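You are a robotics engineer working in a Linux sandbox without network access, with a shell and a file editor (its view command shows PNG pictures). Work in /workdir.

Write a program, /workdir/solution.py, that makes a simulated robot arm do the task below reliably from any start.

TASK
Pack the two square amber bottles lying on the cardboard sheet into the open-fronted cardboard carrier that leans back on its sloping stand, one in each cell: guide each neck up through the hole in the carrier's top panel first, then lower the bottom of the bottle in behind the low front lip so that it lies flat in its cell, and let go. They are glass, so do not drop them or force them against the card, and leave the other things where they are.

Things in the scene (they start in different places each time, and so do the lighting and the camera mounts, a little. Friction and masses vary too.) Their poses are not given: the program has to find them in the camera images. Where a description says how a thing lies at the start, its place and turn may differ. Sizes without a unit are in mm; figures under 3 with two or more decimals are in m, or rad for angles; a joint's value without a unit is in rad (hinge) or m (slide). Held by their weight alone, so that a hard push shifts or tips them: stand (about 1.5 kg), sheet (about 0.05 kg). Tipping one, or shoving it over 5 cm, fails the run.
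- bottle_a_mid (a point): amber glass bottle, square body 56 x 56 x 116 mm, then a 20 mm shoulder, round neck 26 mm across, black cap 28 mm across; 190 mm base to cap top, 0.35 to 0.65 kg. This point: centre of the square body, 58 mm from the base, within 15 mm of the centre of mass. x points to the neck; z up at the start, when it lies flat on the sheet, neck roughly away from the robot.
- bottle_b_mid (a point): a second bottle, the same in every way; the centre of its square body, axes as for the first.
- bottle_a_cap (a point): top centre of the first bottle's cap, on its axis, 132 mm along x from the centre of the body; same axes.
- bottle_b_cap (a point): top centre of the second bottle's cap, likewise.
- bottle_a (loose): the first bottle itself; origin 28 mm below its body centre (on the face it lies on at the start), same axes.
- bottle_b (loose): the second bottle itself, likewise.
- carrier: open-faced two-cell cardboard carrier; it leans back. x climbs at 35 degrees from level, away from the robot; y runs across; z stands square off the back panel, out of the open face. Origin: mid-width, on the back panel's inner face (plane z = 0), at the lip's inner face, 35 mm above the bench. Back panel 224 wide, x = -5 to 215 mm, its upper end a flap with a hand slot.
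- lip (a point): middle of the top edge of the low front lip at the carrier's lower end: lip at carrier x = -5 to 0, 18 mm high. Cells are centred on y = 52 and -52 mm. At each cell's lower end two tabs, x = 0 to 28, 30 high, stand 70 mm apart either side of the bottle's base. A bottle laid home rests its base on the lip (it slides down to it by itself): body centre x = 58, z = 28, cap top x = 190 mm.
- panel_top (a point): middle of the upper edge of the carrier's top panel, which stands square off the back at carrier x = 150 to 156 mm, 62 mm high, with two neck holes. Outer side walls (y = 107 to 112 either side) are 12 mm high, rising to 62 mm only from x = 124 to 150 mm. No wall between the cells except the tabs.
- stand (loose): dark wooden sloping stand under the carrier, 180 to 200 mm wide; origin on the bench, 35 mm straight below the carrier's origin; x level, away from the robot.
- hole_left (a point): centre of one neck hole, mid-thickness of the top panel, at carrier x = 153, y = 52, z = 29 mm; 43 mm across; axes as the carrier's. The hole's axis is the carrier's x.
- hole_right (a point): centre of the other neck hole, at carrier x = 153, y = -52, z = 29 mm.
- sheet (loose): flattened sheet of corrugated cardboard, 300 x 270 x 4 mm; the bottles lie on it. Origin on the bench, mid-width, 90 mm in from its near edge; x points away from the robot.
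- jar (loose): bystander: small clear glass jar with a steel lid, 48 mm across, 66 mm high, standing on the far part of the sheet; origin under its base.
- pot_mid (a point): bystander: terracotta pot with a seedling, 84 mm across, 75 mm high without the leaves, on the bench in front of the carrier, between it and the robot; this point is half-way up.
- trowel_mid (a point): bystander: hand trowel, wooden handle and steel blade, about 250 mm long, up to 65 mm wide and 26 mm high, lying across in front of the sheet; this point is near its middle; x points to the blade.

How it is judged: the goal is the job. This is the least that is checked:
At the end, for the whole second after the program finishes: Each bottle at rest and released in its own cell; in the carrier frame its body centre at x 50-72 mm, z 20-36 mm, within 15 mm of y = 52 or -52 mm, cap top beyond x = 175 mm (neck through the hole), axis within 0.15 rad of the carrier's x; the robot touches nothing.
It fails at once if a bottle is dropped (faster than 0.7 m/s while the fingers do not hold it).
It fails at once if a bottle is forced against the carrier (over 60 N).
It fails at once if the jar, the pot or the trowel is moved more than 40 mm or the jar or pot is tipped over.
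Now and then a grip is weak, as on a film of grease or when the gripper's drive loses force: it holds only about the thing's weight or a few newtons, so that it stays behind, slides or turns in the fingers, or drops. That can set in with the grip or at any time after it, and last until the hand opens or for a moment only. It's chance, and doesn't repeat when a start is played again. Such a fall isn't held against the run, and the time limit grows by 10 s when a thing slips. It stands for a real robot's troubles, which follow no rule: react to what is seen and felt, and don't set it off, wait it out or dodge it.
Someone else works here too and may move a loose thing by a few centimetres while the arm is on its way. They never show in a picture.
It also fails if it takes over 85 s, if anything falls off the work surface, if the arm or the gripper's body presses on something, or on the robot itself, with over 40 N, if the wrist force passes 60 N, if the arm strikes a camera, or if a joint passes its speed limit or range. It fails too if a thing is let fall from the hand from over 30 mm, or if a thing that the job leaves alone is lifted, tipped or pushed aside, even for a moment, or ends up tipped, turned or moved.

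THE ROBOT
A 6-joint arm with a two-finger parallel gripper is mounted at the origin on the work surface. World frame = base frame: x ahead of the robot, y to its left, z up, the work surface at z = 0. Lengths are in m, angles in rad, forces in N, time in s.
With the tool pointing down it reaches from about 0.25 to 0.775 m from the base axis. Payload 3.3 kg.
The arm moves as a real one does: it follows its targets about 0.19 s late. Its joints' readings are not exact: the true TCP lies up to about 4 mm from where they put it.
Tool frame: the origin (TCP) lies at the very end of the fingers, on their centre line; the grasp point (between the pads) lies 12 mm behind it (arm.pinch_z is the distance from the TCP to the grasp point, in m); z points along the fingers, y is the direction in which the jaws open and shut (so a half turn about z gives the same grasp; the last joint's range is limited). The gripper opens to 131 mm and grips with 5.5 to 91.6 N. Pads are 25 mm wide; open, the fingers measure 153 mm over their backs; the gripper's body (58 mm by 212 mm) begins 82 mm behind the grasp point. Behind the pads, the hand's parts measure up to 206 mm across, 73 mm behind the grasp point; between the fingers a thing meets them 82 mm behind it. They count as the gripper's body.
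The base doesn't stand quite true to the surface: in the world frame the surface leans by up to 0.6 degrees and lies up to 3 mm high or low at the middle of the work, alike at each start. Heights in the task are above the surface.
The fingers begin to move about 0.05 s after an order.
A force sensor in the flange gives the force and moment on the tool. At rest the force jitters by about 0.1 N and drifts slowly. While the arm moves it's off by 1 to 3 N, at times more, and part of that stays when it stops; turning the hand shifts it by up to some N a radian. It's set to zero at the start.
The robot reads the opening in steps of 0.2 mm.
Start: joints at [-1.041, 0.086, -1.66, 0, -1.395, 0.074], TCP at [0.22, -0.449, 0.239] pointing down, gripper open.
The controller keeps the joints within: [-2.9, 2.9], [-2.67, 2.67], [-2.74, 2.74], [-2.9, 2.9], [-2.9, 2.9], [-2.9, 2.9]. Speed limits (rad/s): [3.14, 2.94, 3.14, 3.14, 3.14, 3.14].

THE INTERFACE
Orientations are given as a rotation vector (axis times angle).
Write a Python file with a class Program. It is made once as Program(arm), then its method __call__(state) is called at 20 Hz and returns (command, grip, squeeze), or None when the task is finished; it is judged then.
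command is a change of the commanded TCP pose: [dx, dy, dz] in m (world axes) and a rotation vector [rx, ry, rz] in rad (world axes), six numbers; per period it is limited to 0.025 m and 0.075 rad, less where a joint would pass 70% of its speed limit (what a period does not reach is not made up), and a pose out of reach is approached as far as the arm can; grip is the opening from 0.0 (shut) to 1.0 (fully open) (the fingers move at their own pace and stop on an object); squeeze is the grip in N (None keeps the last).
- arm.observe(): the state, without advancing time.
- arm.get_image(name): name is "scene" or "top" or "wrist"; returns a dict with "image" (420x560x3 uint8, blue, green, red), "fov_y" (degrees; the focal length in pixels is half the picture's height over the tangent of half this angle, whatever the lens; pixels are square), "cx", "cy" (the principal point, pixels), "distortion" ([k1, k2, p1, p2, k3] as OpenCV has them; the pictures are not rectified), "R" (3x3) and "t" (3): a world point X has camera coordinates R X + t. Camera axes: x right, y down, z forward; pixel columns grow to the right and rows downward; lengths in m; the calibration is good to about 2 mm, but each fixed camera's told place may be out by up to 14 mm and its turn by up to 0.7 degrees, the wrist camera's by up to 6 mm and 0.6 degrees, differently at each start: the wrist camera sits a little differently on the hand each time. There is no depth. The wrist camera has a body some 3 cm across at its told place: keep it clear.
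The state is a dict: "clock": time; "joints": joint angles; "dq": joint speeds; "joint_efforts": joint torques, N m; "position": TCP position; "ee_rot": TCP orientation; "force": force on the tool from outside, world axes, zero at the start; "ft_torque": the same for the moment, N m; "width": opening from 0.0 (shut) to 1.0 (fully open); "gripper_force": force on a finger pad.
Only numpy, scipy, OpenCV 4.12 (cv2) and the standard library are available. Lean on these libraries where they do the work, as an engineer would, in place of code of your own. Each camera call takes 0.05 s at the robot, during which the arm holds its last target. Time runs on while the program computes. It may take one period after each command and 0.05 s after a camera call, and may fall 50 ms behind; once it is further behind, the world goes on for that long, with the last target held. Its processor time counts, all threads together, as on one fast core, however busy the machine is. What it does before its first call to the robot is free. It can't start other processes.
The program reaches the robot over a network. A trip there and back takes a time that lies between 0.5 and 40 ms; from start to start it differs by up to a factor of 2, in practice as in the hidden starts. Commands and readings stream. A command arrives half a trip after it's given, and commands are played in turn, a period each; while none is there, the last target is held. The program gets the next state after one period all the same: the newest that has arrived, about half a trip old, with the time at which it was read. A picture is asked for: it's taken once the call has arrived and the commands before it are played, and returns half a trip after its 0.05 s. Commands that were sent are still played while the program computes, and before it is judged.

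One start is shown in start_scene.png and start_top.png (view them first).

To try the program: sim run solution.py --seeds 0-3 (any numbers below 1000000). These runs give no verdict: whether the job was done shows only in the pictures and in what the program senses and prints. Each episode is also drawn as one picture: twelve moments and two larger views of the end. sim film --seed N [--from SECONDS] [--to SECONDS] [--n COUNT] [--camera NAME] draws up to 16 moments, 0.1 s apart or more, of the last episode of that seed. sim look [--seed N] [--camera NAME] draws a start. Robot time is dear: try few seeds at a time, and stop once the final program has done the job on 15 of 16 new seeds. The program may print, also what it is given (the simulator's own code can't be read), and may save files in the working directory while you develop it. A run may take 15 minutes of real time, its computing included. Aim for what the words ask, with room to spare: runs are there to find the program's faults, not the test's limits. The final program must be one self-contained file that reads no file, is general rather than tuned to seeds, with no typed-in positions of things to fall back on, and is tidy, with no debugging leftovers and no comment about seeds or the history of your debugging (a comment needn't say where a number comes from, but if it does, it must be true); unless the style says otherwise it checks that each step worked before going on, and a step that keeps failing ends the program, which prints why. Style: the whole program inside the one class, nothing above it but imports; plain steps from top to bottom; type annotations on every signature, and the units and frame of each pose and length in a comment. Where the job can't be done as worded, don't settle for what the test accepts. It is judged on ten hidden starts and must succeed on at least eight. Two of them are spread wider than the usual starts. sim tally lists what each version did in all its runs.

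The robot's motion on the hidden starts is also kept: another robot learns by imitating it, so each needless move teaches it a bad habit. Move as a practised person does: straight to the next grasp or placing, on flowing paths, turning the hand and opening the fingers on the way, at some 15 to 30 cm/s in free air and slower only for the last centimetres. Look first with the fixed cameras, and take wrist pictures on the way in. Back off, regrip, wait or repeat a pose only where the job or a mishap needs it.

View /workdir/start_scene.png

View /workdir/start_top.png

```bash
cd /workdir; ls -la; sim --help; nproc; python3 -c "import cv2,scipy,numpy;print(cv2.__version__,scipy.__version__,numpy.__version__)"; pip list 2>/dev/null
```

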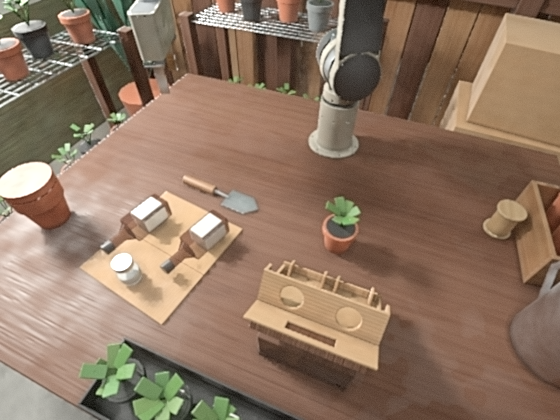

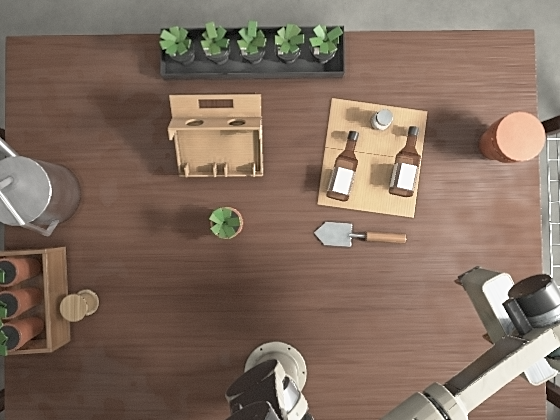

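```text
total 700
drwxr-xr-x  3 agent agent   4096 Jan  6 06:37 .
drwxr-xr-x 23 root  root    4096 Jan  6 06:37 ..
drwxr-xr-x  2 agent agent   4096 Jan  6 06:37 pics
-rw-r--r--  1 agent agent 368081 Jan  1  1970 start_scene.png
-rw-r--r--  1 agent agent 335126 Jan  1  1970 start_top.png
usage: sim [-h] {run,look,film,tally} ...

positional arguments:
  {run,look,film,tally}

options:
  -h, --help            show this help message and exit
4
4.12.0 1.16.1 2.3.5
```

```bash
cd /workdir; sim run --help; sim look --help; sim film --help; sim tally; ls pics; sim look --seed 1; sim look --seed 1 --camera wrist; ls pics
```

```text
usage: sim run [-h] [--seeds SEEDS] [--film] program

positional arguments:
  program

options:
  -h, --help     show this help message and exit
  --seeds SEEDS
  --film
usage: sim look [-h] [--seed SEED] [--camera CAMERA]

options:
  -h, --help       show this help message and exit
  --seed SEED
  --camera CAMERA
usage: sim film [-h] [--seed SEED] [--from START] [--to STOP] [--n N]
                [--camera CAMERA]

options:
  -h, --help       show this help message and exit
  --seed SEED
  --from START
  --to STOP
  --n N
  --camera CAMERA
no runs yet
picture: /workdir/pics/look_1.png
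picture: /workdir/pics/look_2.png
look_1.png
look_2.png
```

View /workdir/pics/look_1.png

View /workdir/pics/look_2.png

```bash
cd /workdir; python3 -c "
import cv2
for n in ['scene','top']:
    im=cv2.imread(f'start_{n}.png');print(im.shape)
    c=im[160:400,60:420] if n=='scene' else im[70:270,140:450]
    cv2.imwrite(f'/tmp/{n}.png',cv2.resize(c,None,fx=4,fy=4,interpolation=cv2.INTER_CUBIC))
"
```

View /tmp/scene.png

View /tmp/top.png

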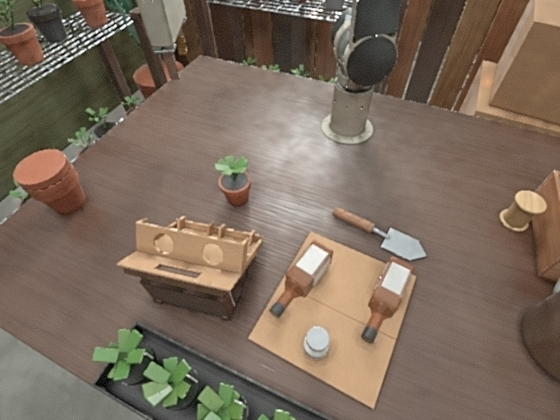

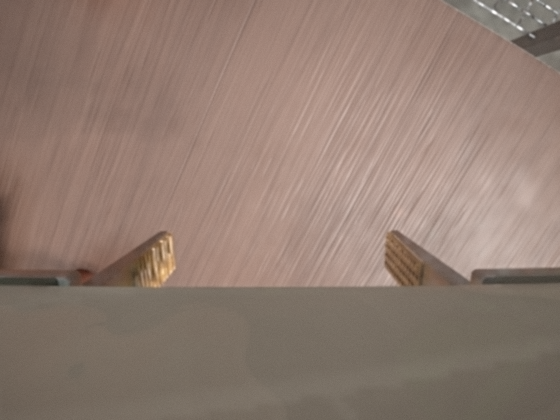

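```text
(420, 560, 3)
(420, 560, 3)
```

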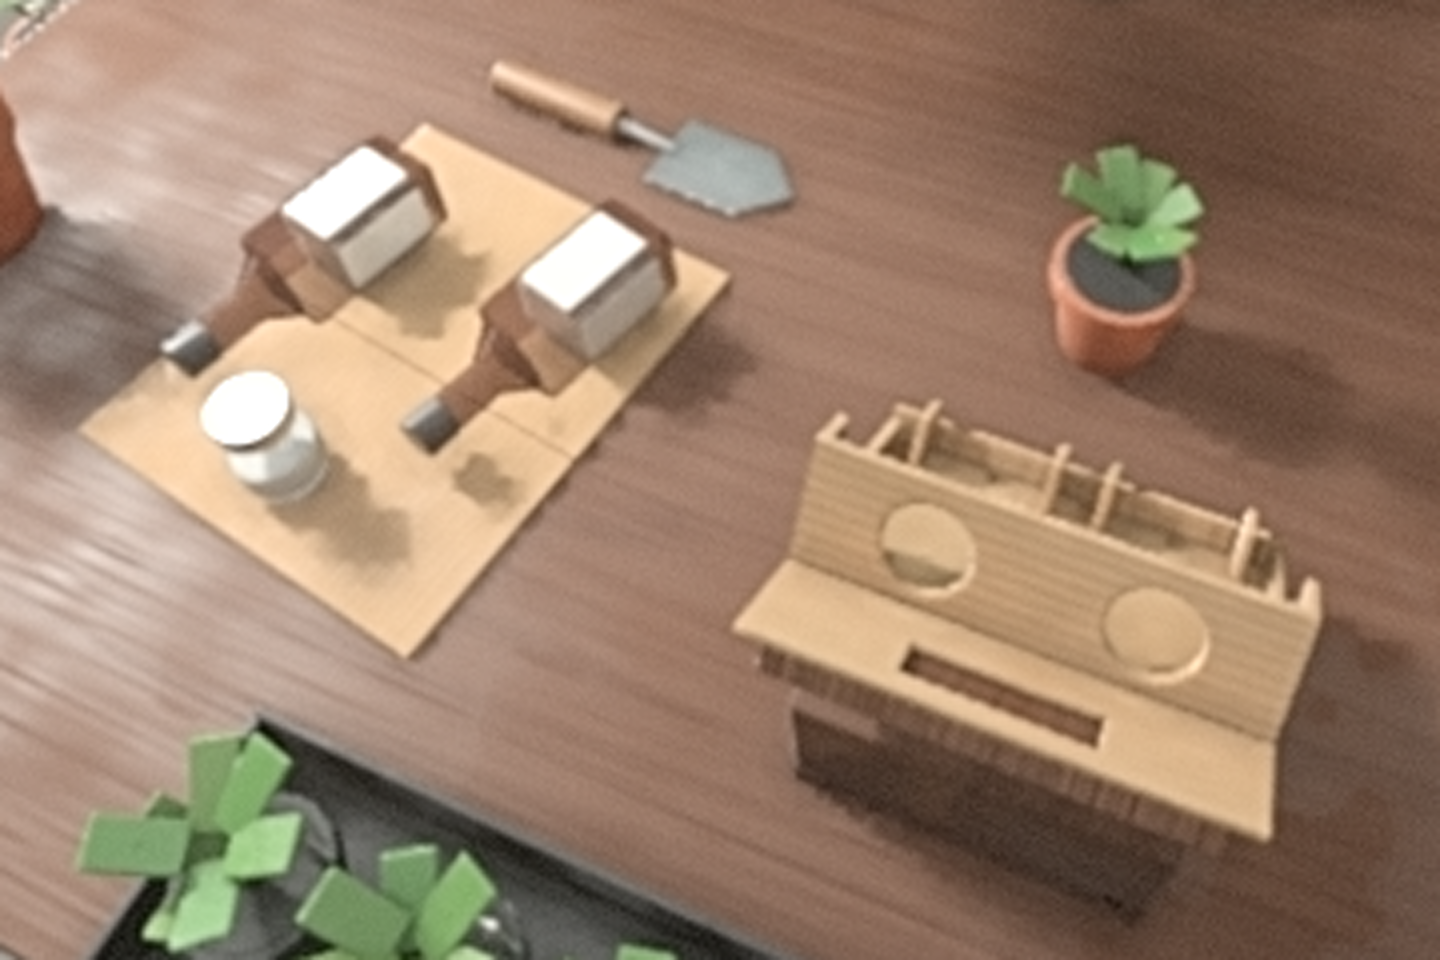

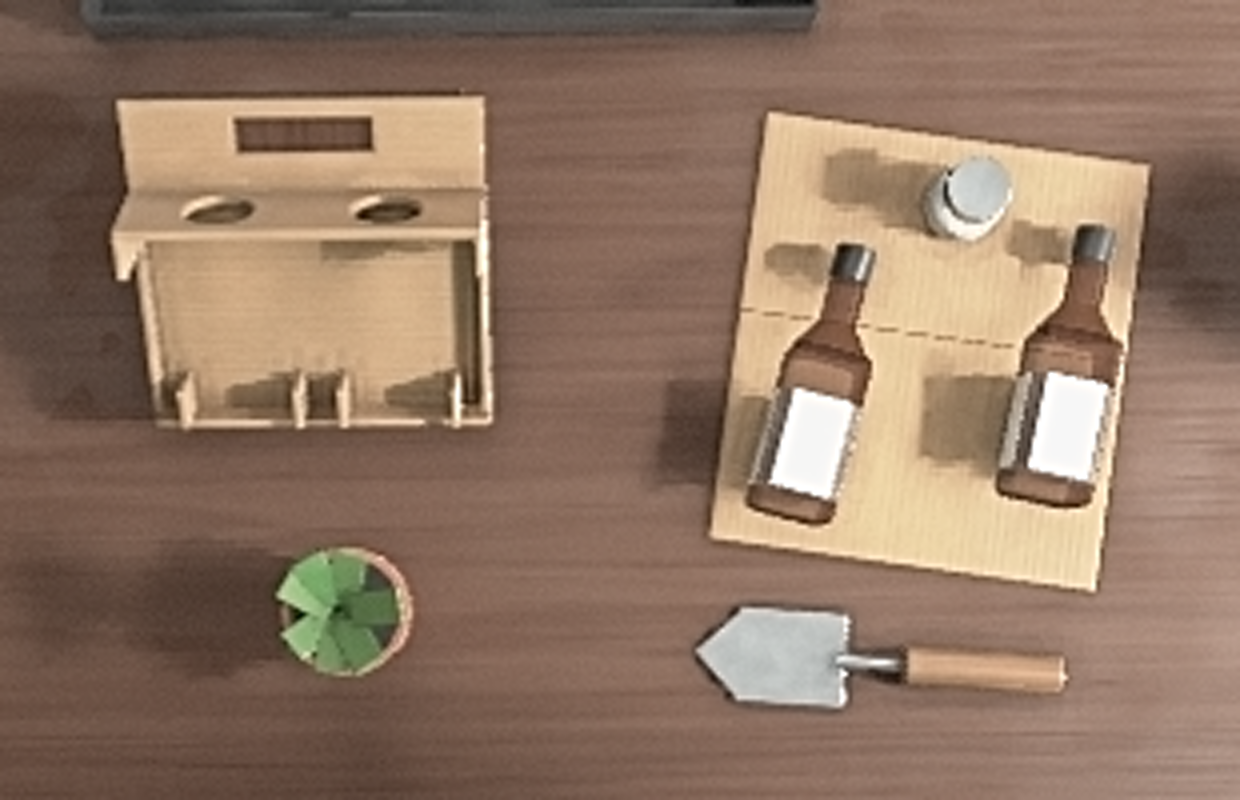

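```bash
cd /workdir; mkdir -p data; cat > probe.py <<'E'
import numpy as np, pickle, time, os
class Program:
    def __init__(self, arm):
        self.arm=arm
        print([a for a in dir(arm) if not a.startswith('_')], arm.pinch_z)
        s=arm.observe(); print(s)
        d={n:arm.get_image(n) for n in ['scene','top','wrist']}
        for n in d: print(n,{k:v for k,v in d[n].items() if k!='image'}, 'pos',-np.array(d[n]['R']).T@d[n]['t'])
        d['state']=s
        pickle.dump(d,open('data/p_%d.pkl'%int(time.time()*1000),'wb'))
    def __call__(self,s): return None
E
sim run probe.py --seeds 0-1; ls data pics
```

```text
seed 0: ran (1.49 s)
  peaks (forces smoothed over 0.04 s; joint_speed as a share of its limit): {'wrist_N': 0.03, 'joint_speed': 0.0}
  printed:
    ['PlanningError', 'get_image', 'observe', 'pinch_z'] 0.0115
    {'clock': 0.0, 'joints': array([-1.04101338e+00,  8.64915660e-02, -1.66077609e+00,  1.11359741e-04,
           -1.39520270e+00,  7.39779939e-02]), 'dq': array([ 3.26831622e-04, -2.51417814e-04, -5.59512392e-04, -4.12074588e-04,
           -6.48591252e-04,  2.80738930e-05]), 'joint_efforts': array([ 2.39673240e-01, -2.22435856e+01,  1.91288221e+01, -9.63399427e-01,
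            1.12575576e-02,  1.33275253e-02]), 'position': array([ 0.22000474, -0.44873724,  0.23808226]), 'ee_rot': array([-2.66545620e+00,  1.66185827e+00,  1.14039318e-03]), 'force': array([0., 0., 0.]), 'ft_torque': array([-6.93017145e-05, -9.75097264e-04,  5.89846476e-04]), 'gripper_force': 0.0, 'width': 0.9998856533008081}
    scene {'fov_y': 66.82544078521602, 'cx': 283.0591707153074, 'cy': 211.86362767667032, 'distortion': array([-0.03936395,  0.        ,  0.        ,  0.        ,  0.        ]), 'R': array([[-0.3505326 ,  0.9364474 ,  0.01389805],
           [ 0.71007882,  0.2754154 , -0.64802347],
           [-0.61066763, -0.21728464, -0.76149355]]), 't': array([ 0.1772928 , -0.24925386,  1.09970553])} pos [0.91069137 0.1415721  0.67343229]
    top {'fov_y': 48.72813406800285, 'cx': 278.67662365726454, 'cy': 202.55720159969982, 'distortion': array([-0.01723483,  0.        ,  0.        ,  0.        ,  0.        ]), 'R': array([[ 5.41831511e-03, -9.99984973e-01,  8.33908754e-04],
           [-9.98610685e-01, -5.45457560e-03, -5.24113296e-02],
           [ 5.24150907e-02, -5.48769092e-04, -9.98625234e-01]]), 't': array([-0.01269478,  0.48800474,  1.25438478])} pos [ 0.42164684 -0.00934436  1.27824786]
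    wrist {'fov_y': 68.00259066195059, 'cx': 283.04776811470134, 'cy': 205.61632669985636, 'distortion': array([-0.04038552,  0.        ,  0.        ,  0.        ,  0.        ]), 'R': array([[-8.97487766e-01, -4.41039327e-01,  1.46087516e-04],
           [-4.29689454e-01,  8.74466041e-01,  2.25113562e-01],
           [-9.94116825e-02,  2.01973896e-01, -9.74332522e-01]]), 't': array([4.77443519e-04, 4.57471764e-01, 5.37311190e-01])} pos [ 0.2504143  -0.50835579  0.4205366 ]
seed 1: ran (1.47 s)
  peaks (forces smoothed over 0.04 s; joint_speed as a share of its limit): {'wrist_N': 0.03, 'joint_speed': 0.0}
  printed:
    ['PlanningError', 'get_image', 'observe', 'pinch_z'] 0.0115
    {'clock': 0.0, 'joints': array([-1.04100311e+00,  8.65009793e-02, -1.66079041e+00,  1.01135622e-04,
           -1.39519980e+00,  7.40051625e-02]), 'dq': array([-8.38109353e-05,  3.80565497e-05, -4.71929414e-04, -1.89645182e-04,
            4.94098805e-04,  5.46210497e-04]), 'joint_efforts': array([  0.24691938, -22.28740295,  19.14536036,  -0.95843706,
             0.04818229,   0.03107859]), 'position': array([ 0.22000357, -0.44873204,  0.23807142]), 'ee_rot': array([-2.66544299e+00,  1.66187799e+00,  1.17673045e-03]), 'force': array([0., 0., 0.]), 'ft_torque': array([0.01130193, 0.00753419, 0.00425869]), 'gripper_force': 0.0, 'width': 0.9998856533008081}
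    scene {'fov_y': 66.82544078521602, 'cx': 283.0591707153074, 'cy': 211.86362767667032, 'distortion': array([-0.03936395,  0.        ,  0.        ,  0.        ,  0.        ]), 'R': array([[-0.40492609,  0.91431197, -0.00827581],
           [ 0.72368684,  0.31494471, -0.61407426],
           [-0.55884902, -0.25464378, -0.78920486]]), 't': array([ 0.2187002 , -0.29274809,  1.06972629])} pos [0.89823084 0.1646384  0.66627405]
    top {'fov_y': 48.72813406800285, 'cx': 278.67662365726454, 'cy': 202.55720159969982, 'distortion': array([-0.01723483,  0.        ,  0.        ,  0.        ,  0.        ]), 'R': array([[ 0.01485269, -0.99964595,  0.02207646],
           [-0.99833497, -0.01605674, -0.05540274],
           [ 0.0557376 , -0.02121682, -0.99822   ]]), 't': array([-0.01949918,  0.47987742,  1.22900035])} pos [0.41086649 0.01428846 1.25382973]
    wrist {'fov_y': 68.00259066195059, 'cx': 283.04776811470134, 'cy': 205.61632669985636, 'distortion': array([-0.04038552,  0.        ,  0.        ,  0.        ,  0.        ]), 'R': array([[-8.97487784e-01, -4.41039291e-01,  1.46194774e-04],
           [-4.29689401e-01,  8.74466078e-01,  2.25113522e-01],
           [-9.94117505e-02,  2.01973818e-01, -9.74332531e-01]]), 't': array([4.84262933e-04, 4.57472579e-01, 5.37310963e-01])} pos [ 0.25042076 -0.50835342  0.42053622]
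2 run
data:
p_1799217485172.pkl
p_1799217486787.pkl

pics:
look_1.png
look_2.png
```

```bash
cd /workdir; for s in 2 3 4 5 6 7 8 9 10 11 12 13; do sim look --seed $s --camera top; done | awk '{print $2}' > /tmp/l; python3 -c "
import cv2,numpy as np
ims=[cv2.imread(f.strip()) for f in open('/tmp/l')]
cv2.imwrite('/tmp/m.png',np.vstack([np.hstack([i[:330] for i in ims[k:k+3]]) for k in range(0,12,3)]))"
```

View /tmp/m.png

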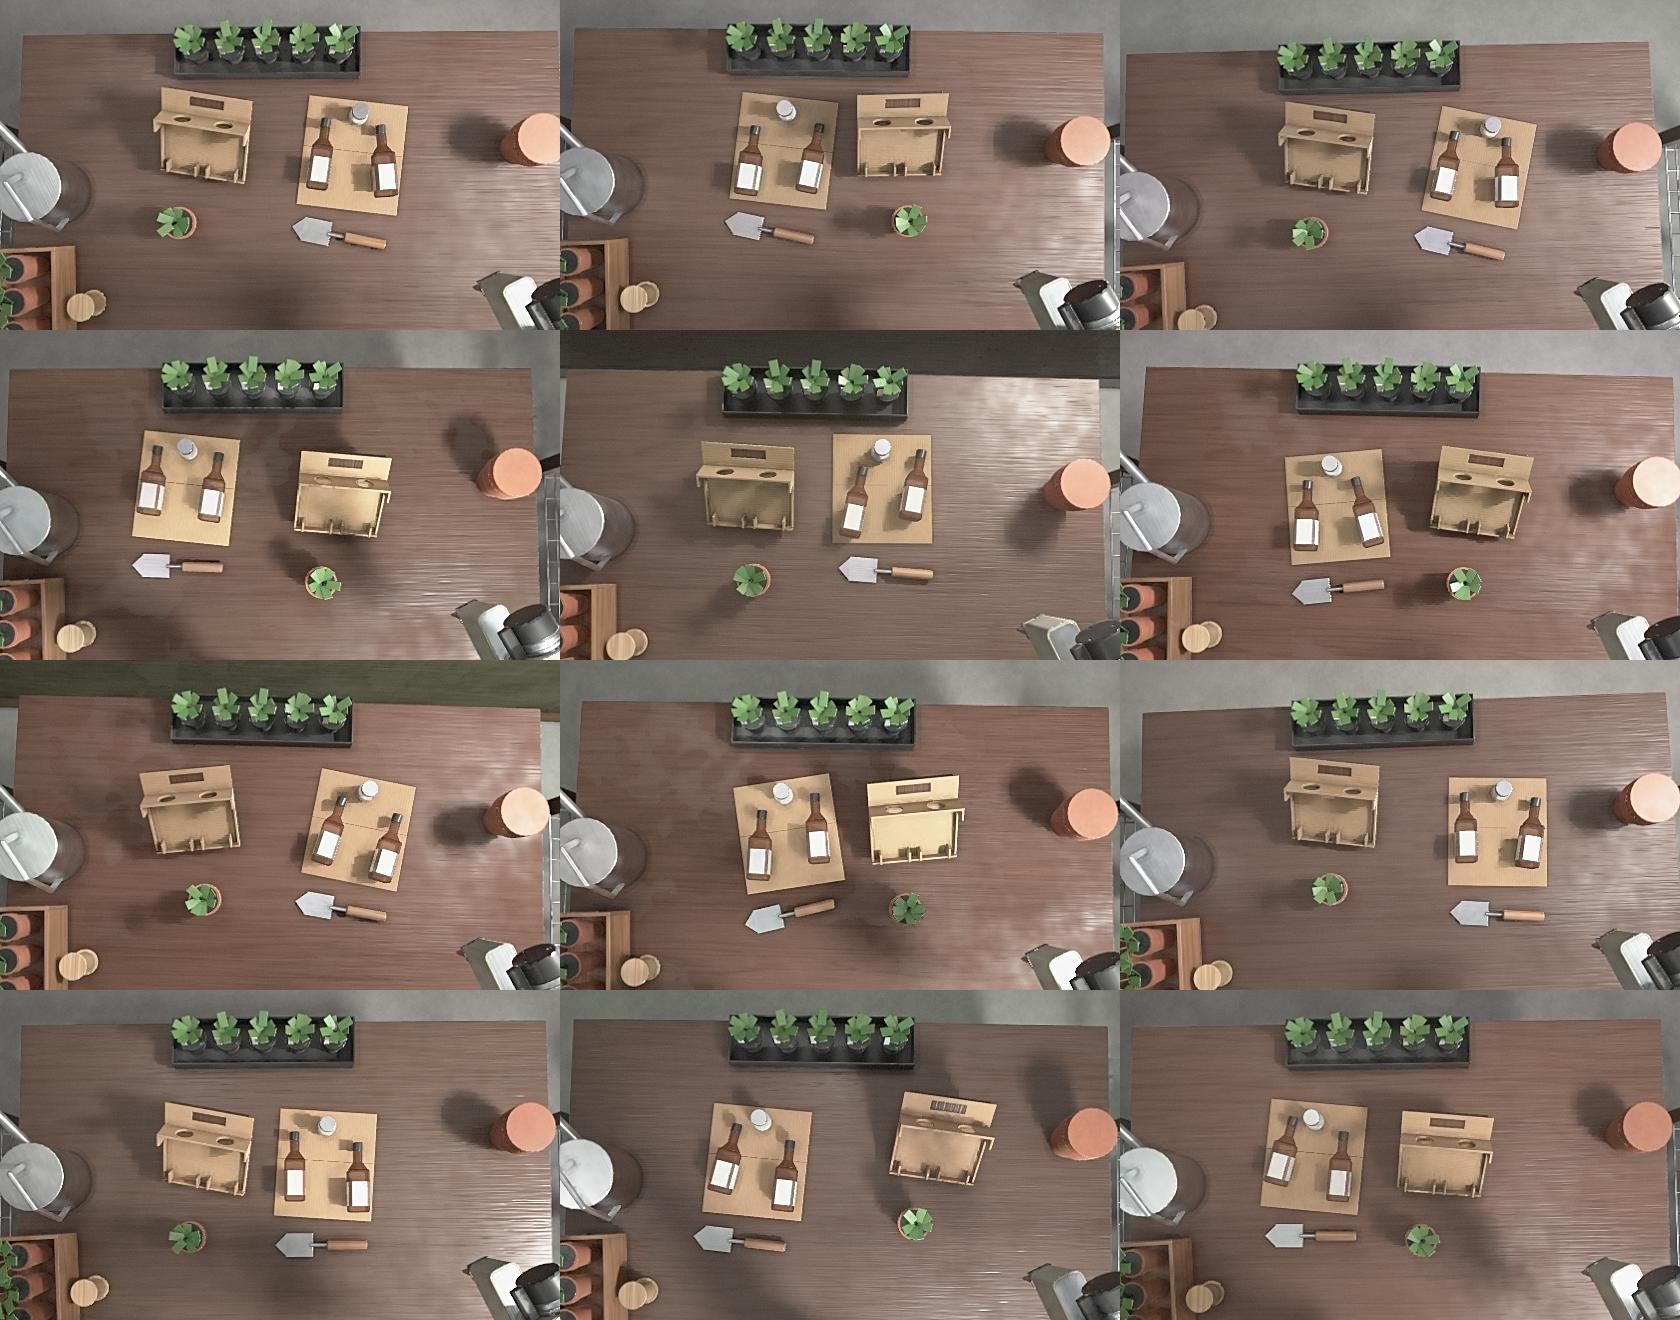

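```bash
cd /workdir; cat > /tmp/a.py <<'E'
import pickle,glob,cv2,numpy as np
f=sorted(glob.glob('data/p_*'))
ims=[]
for p in f:
    d=pickle.load(open(p,'rb'))
    ims.append(cv2.resize(d['top']['image'][70:270,130:450],None,fx=4,fy=4,interpolation=cv2.INTER_CUBIC))
print(np.abs(pickle.load(open(f[0],'rb'))['top']['image'].astype(int)-cv2.imread('start_top.png')).mean())
cv2.imwrite('/tmp/m.png',np.vstack(ims))
E
python3 /tmp/a.py
```

View /tmp/m.png

```text
33.92973214285714
```

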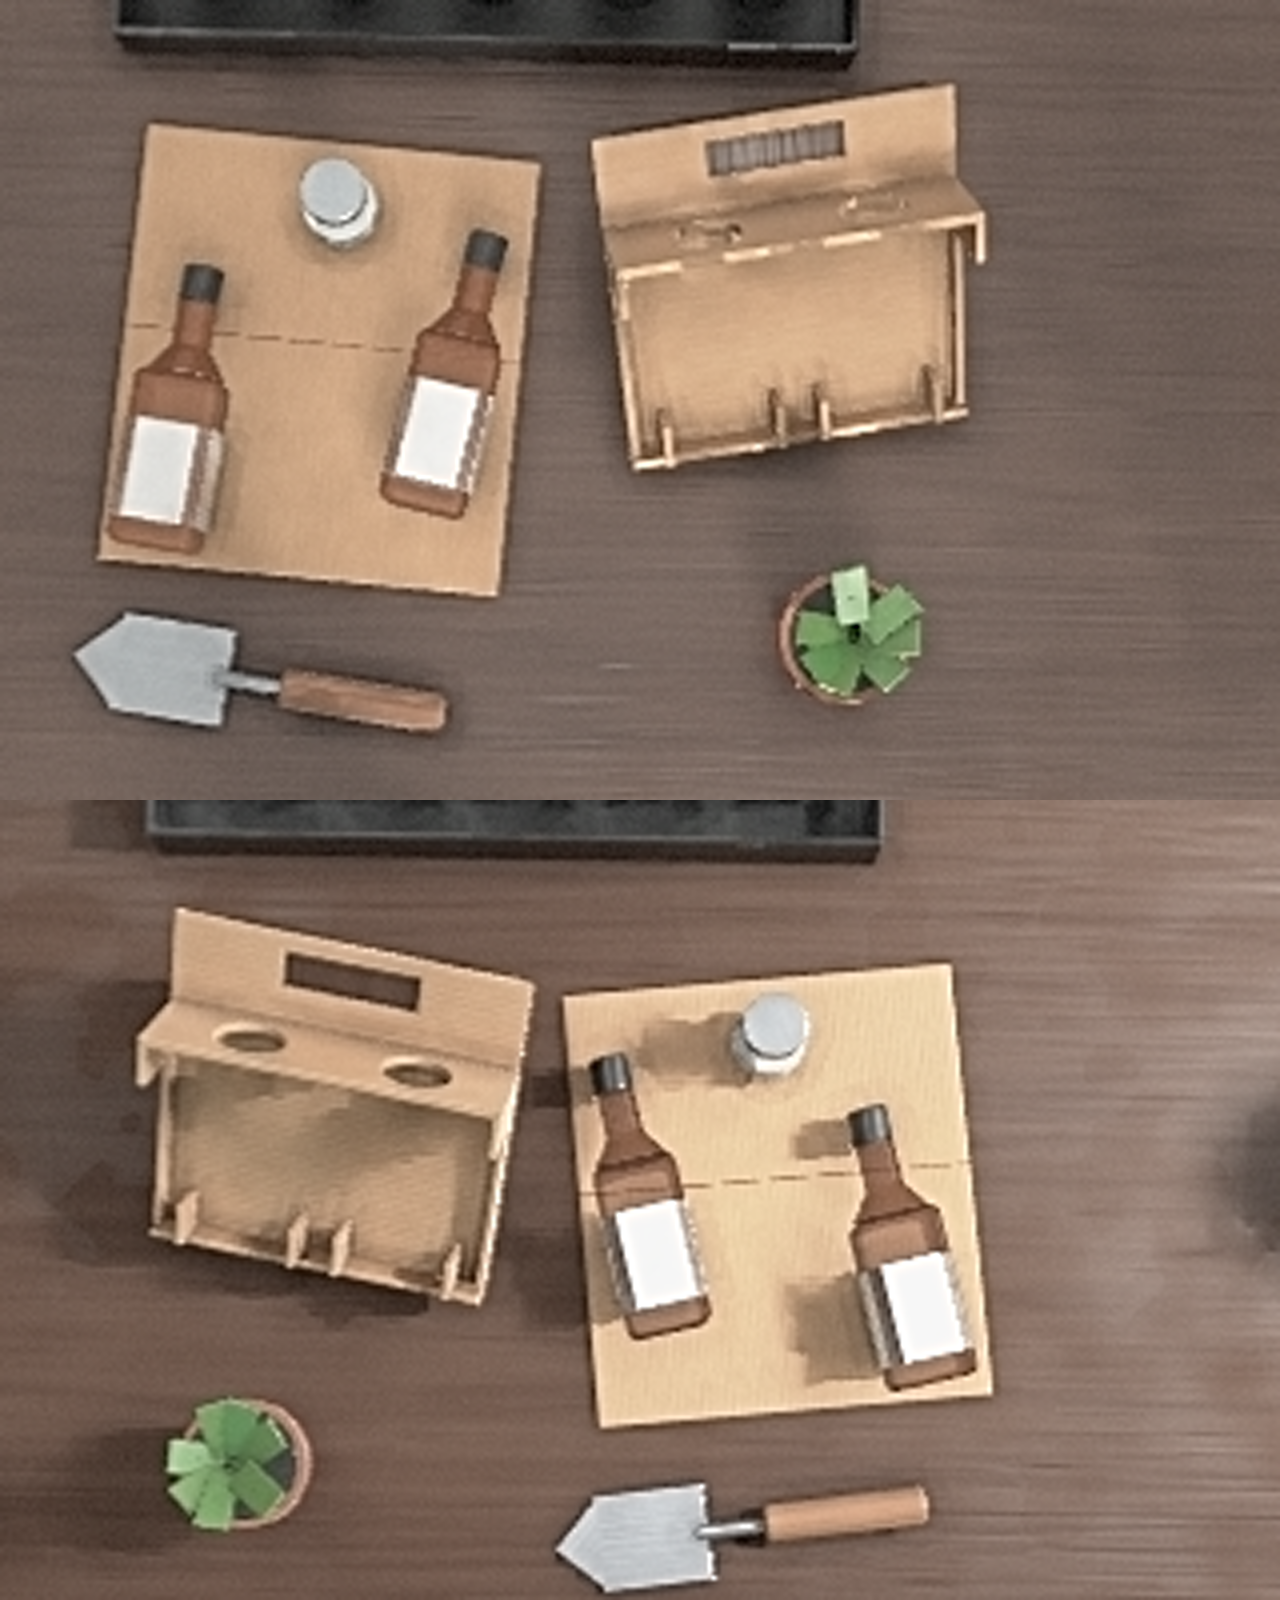

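```bash
cd /workdir; cat > collect.py <<'E'
import numpy as np, pickle, time, cv2
from scipy.spatial.transform import Rotation as Rot
def bp(d,uv,z):
    f=210/np.tan(np.radians(d['fov_y']/2));K=np.array([[f,0,d['cx']],[0,f,d['cy']],[0,0,1]])
    uv=np.array(uv)/4+[130-.375,70-.375]
    r=np.r_[cv2.undistortPoints(uv.reshape(1,1,2),K,d['distortion']).ravel(),1]@d['R'];c=-d['R'].T@d['t']
    return c+r*(z-c[2])/r[2]
def tool(yaw,pitch): return Rot.from_euler('ZY',[yaw,-pitch])*Rot.from_euler('x',np.pi)
class Program:
    def __init__(self, arm):
        self.arm=arm; self.log=[]; self.st=[]; self.g=self.run(); self.s=arm.observe(); self.grip=1.
        self.p=self.s['position'].copy(); self.R=Rot.from_rotvec(self.s['ee_rot'])
    def pic(self,n,tag):
        a=self.arm.observe(); d=self.arm.get_image(n); d['tag']=tag;d['name']=n; d['s0']=a; d['s1']=self.arm.observe(); self.log.append(d); return d
    def go(self,p,R,T,tag='',every=0):
        p0,R0=self.p.copy(),self.R; n=int(T*20); rv=(R*R0.inv()).as_rotvec()
        for i in range(1,n+1):
            u=i/n;u=u*u*(3-2*u); q=p0+(p-p0)*u; Q=Rot.from_rotvec(rv*u)*R0
            c=np.r_[q-self.p,(Q*self.R.inv()).as_rotvec()]; self.p,self.R=q,Q
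            yield c,self.grip,60.
            if every and i%every==0: self.pic('wrist',tag+'_mv')
    def wait(self,T): yield from self.go(self.p,self.R,T)
    def run(self):
        t=self.pic('top','start'); self.pic('scene','start'); self.pic('wrist','start')
        lab=bp(t,(440,433),.06); cap=bp(t,(487,248),.04); yaw=np.arctan2(*(cap-lab)[1::-1]); ax=np.array([np.cos(yaw),np.sin(yaw),0])
        mid=lab+ax*.008; mid[2]=.032
        a,b=bp(t,(635,470),.047),bp(t,(968,415),.047); cy=np.arctan2(*(a-b)[1::-1])-np.pi/2
        C=Rot.from_euler('ZY',[cy,-np.radians(35)]); o=(a+b)/2-C.apply([-.005,0,.018]); print(mid,yaw,o,cy)
        yield from self.go(mid+[0,0,.16],tool(yaw,0),3,'toB',12); yield from self.wait(.6); self.pic('wrist','B160')
        self.grip=.75
        yield from self.go(mid+[0,0,.07],tool(yaw,0),.8,'dB',8); yield from self.wait(.6); self.pic('wrist','B70')
        yield from self.go(mid+[0,0,-.010],tool(yaw,0),1); yield from self.wait(.6); self.pic('wrist','B0')
        self.grip=0; yield from self.wait(1); self.pic('wrist','closed')
        yield from self.go(mid+[0,0,.16],tool(yaw,0),1.2); yield from self.wait(.6); self.pic('wrist','lifted'); self.pic('top','lifted'); self.pic('scene','lifted')
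        R=tool(cy,np.radians(22))
        yield from self.go(o+C.apply([.05,.052,.17]),R,2,'toC',10); yield from self.wait(.6); self.pic('wrist','C170');self.pic('top','C170'); self.pic('scene','C170')
        yield from self.go(o+C.apply([.015,.052,.12]),R,1); yield from self.wait(.6); self.pic('wrist','C120')
        yield from self.go(o+C.apply([.0,.052,.065]),R,1); yield from self.wait(.6); self.pic('wrist','C65');self.pic('top','C65'); self.pic('scene','C65')
        pickle.dump((self.log,self.st),open('data/c0.pkl','wb'))
    def __call__(self,s):
        self.s=s; self.st.append(dict(s,cp=self.p.copy(),cr=self.R.as_rotvec())); return next(self.g,None)
E
sim run collect.py --seeds 0; cat > /tmp/a.py <<'E'
import pickle,cv2,numpy as np
L,st=pickle.load(open('data/c0.pkl','rb'))
ims=[]
for i,d in enumerate(L):
    print(i,d['name'],d['tag'],round(d['s0']['clock'],3),round(d['s1']['clock'],3),(-d['R'].T@d['t']).round(4),d['s0']['position'].round(4),d['s1']['position'].round(4))
    if d['name']=='wrist': ims.append(cv2.putText(d['image'][:300].copy(),f"{i} {d['tag']}",(5,295),0,.6,(0,255,255),2))
while len(ims)%3: ims.append(ims[0]*0)
cv2.imwrite('/tmp/m.png',np.vstack([np.hstack(ims[k:k+3]) for k in range(0,len(ims),3)]))
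E
python3 /tmp/a.py
```

View /tmp/m.png

```text
seed 0: stopped at 6.42 s: the force at the wrist passed 60 N (6.42 s)
  peaks (forces smoothed over 0.04 s; joint_speed as a share of its limit): {'wrist_N': 60.86, 'joint_speed': 0.23}
  printed:
    [0.55804111 0.09161353 0.032     ] -0.22159356118421156 [ 0.56082677 -0.14426852  0.03512315] 0.16976546192534792
seed 0 drawn, picture: /workdir/pics/film_3_0.png
1 run
Traceback (most recent call last):
  File "/tmp/a.py", line 2, in <module>
    L,st=pickle.load(open('data/c0.pkl','rb'))
                     ~~~~^^^^^^^^^^^^^^^^^^^^
FileNotFoundError: [Errno 2] No such file or directory: 'data/c0.pkl'
```

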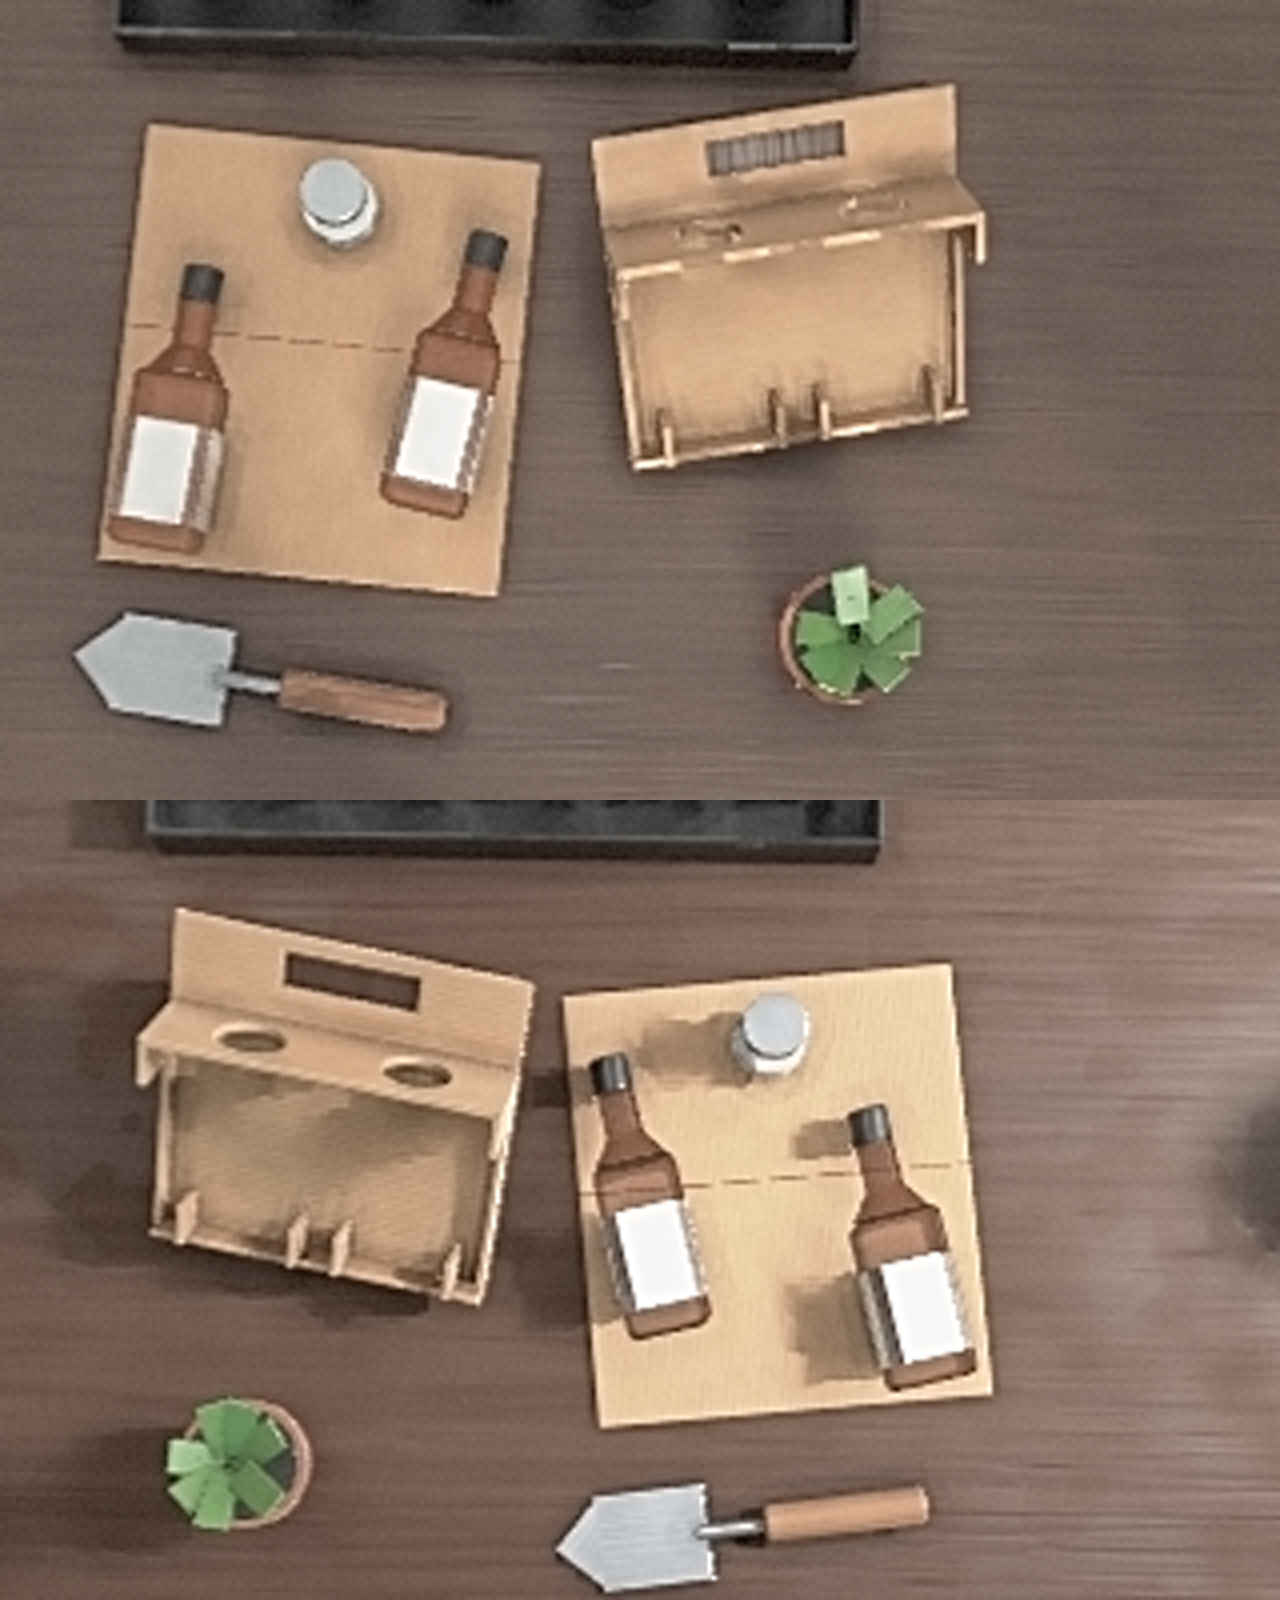

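View /workdir/pics/film_3_0.png

```bash
cd /workdir; sim film --seed 0 --from 1 --to 6.4 --n 12 --camera wrist
```

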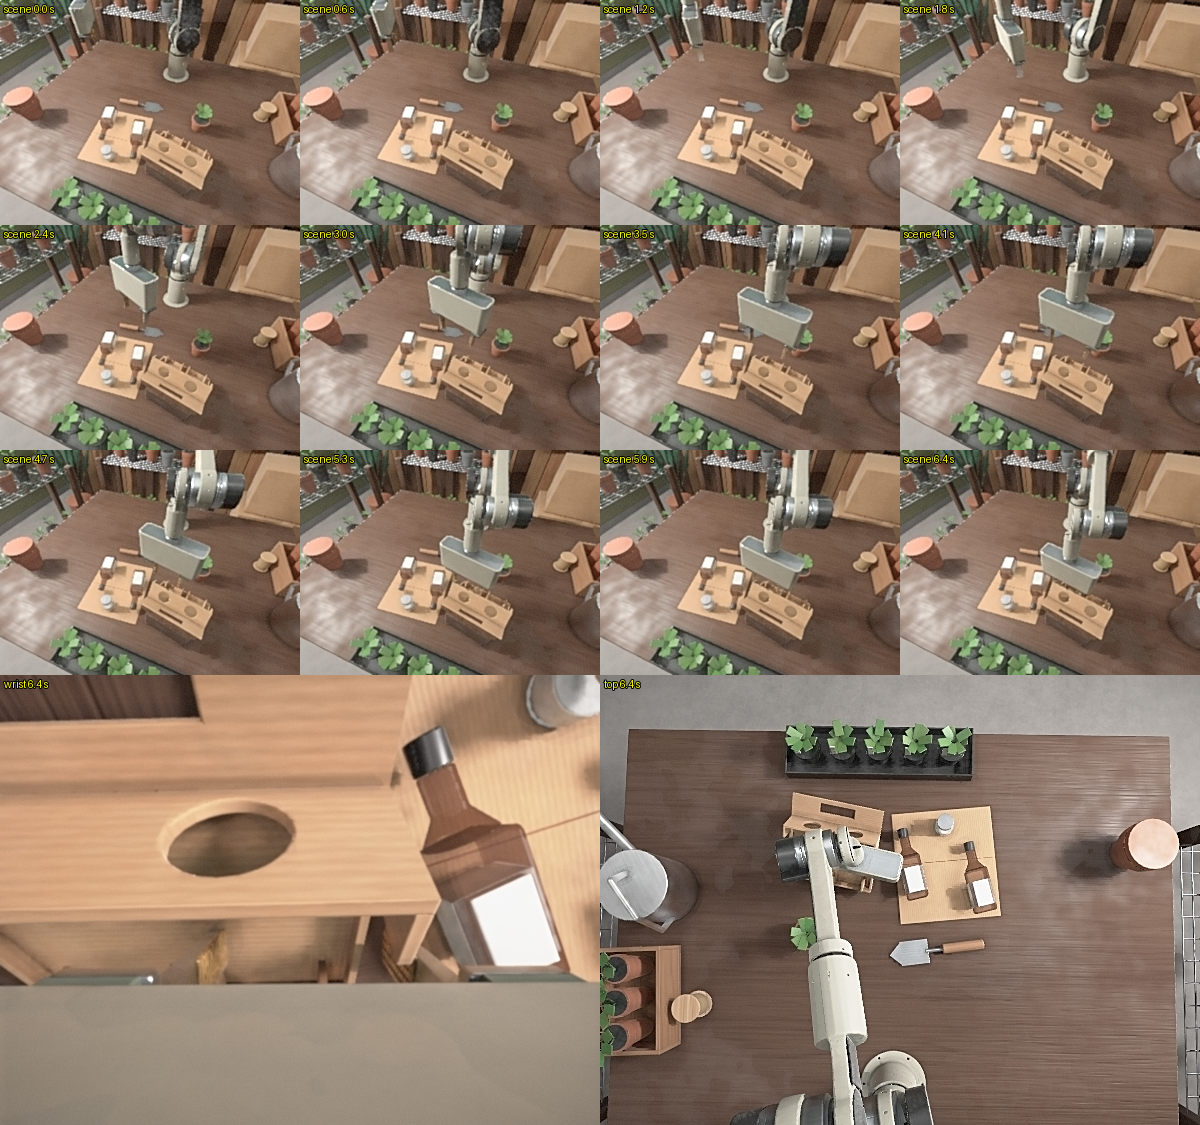

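```text
picture: /workdir/pics/part_0_0.png
```

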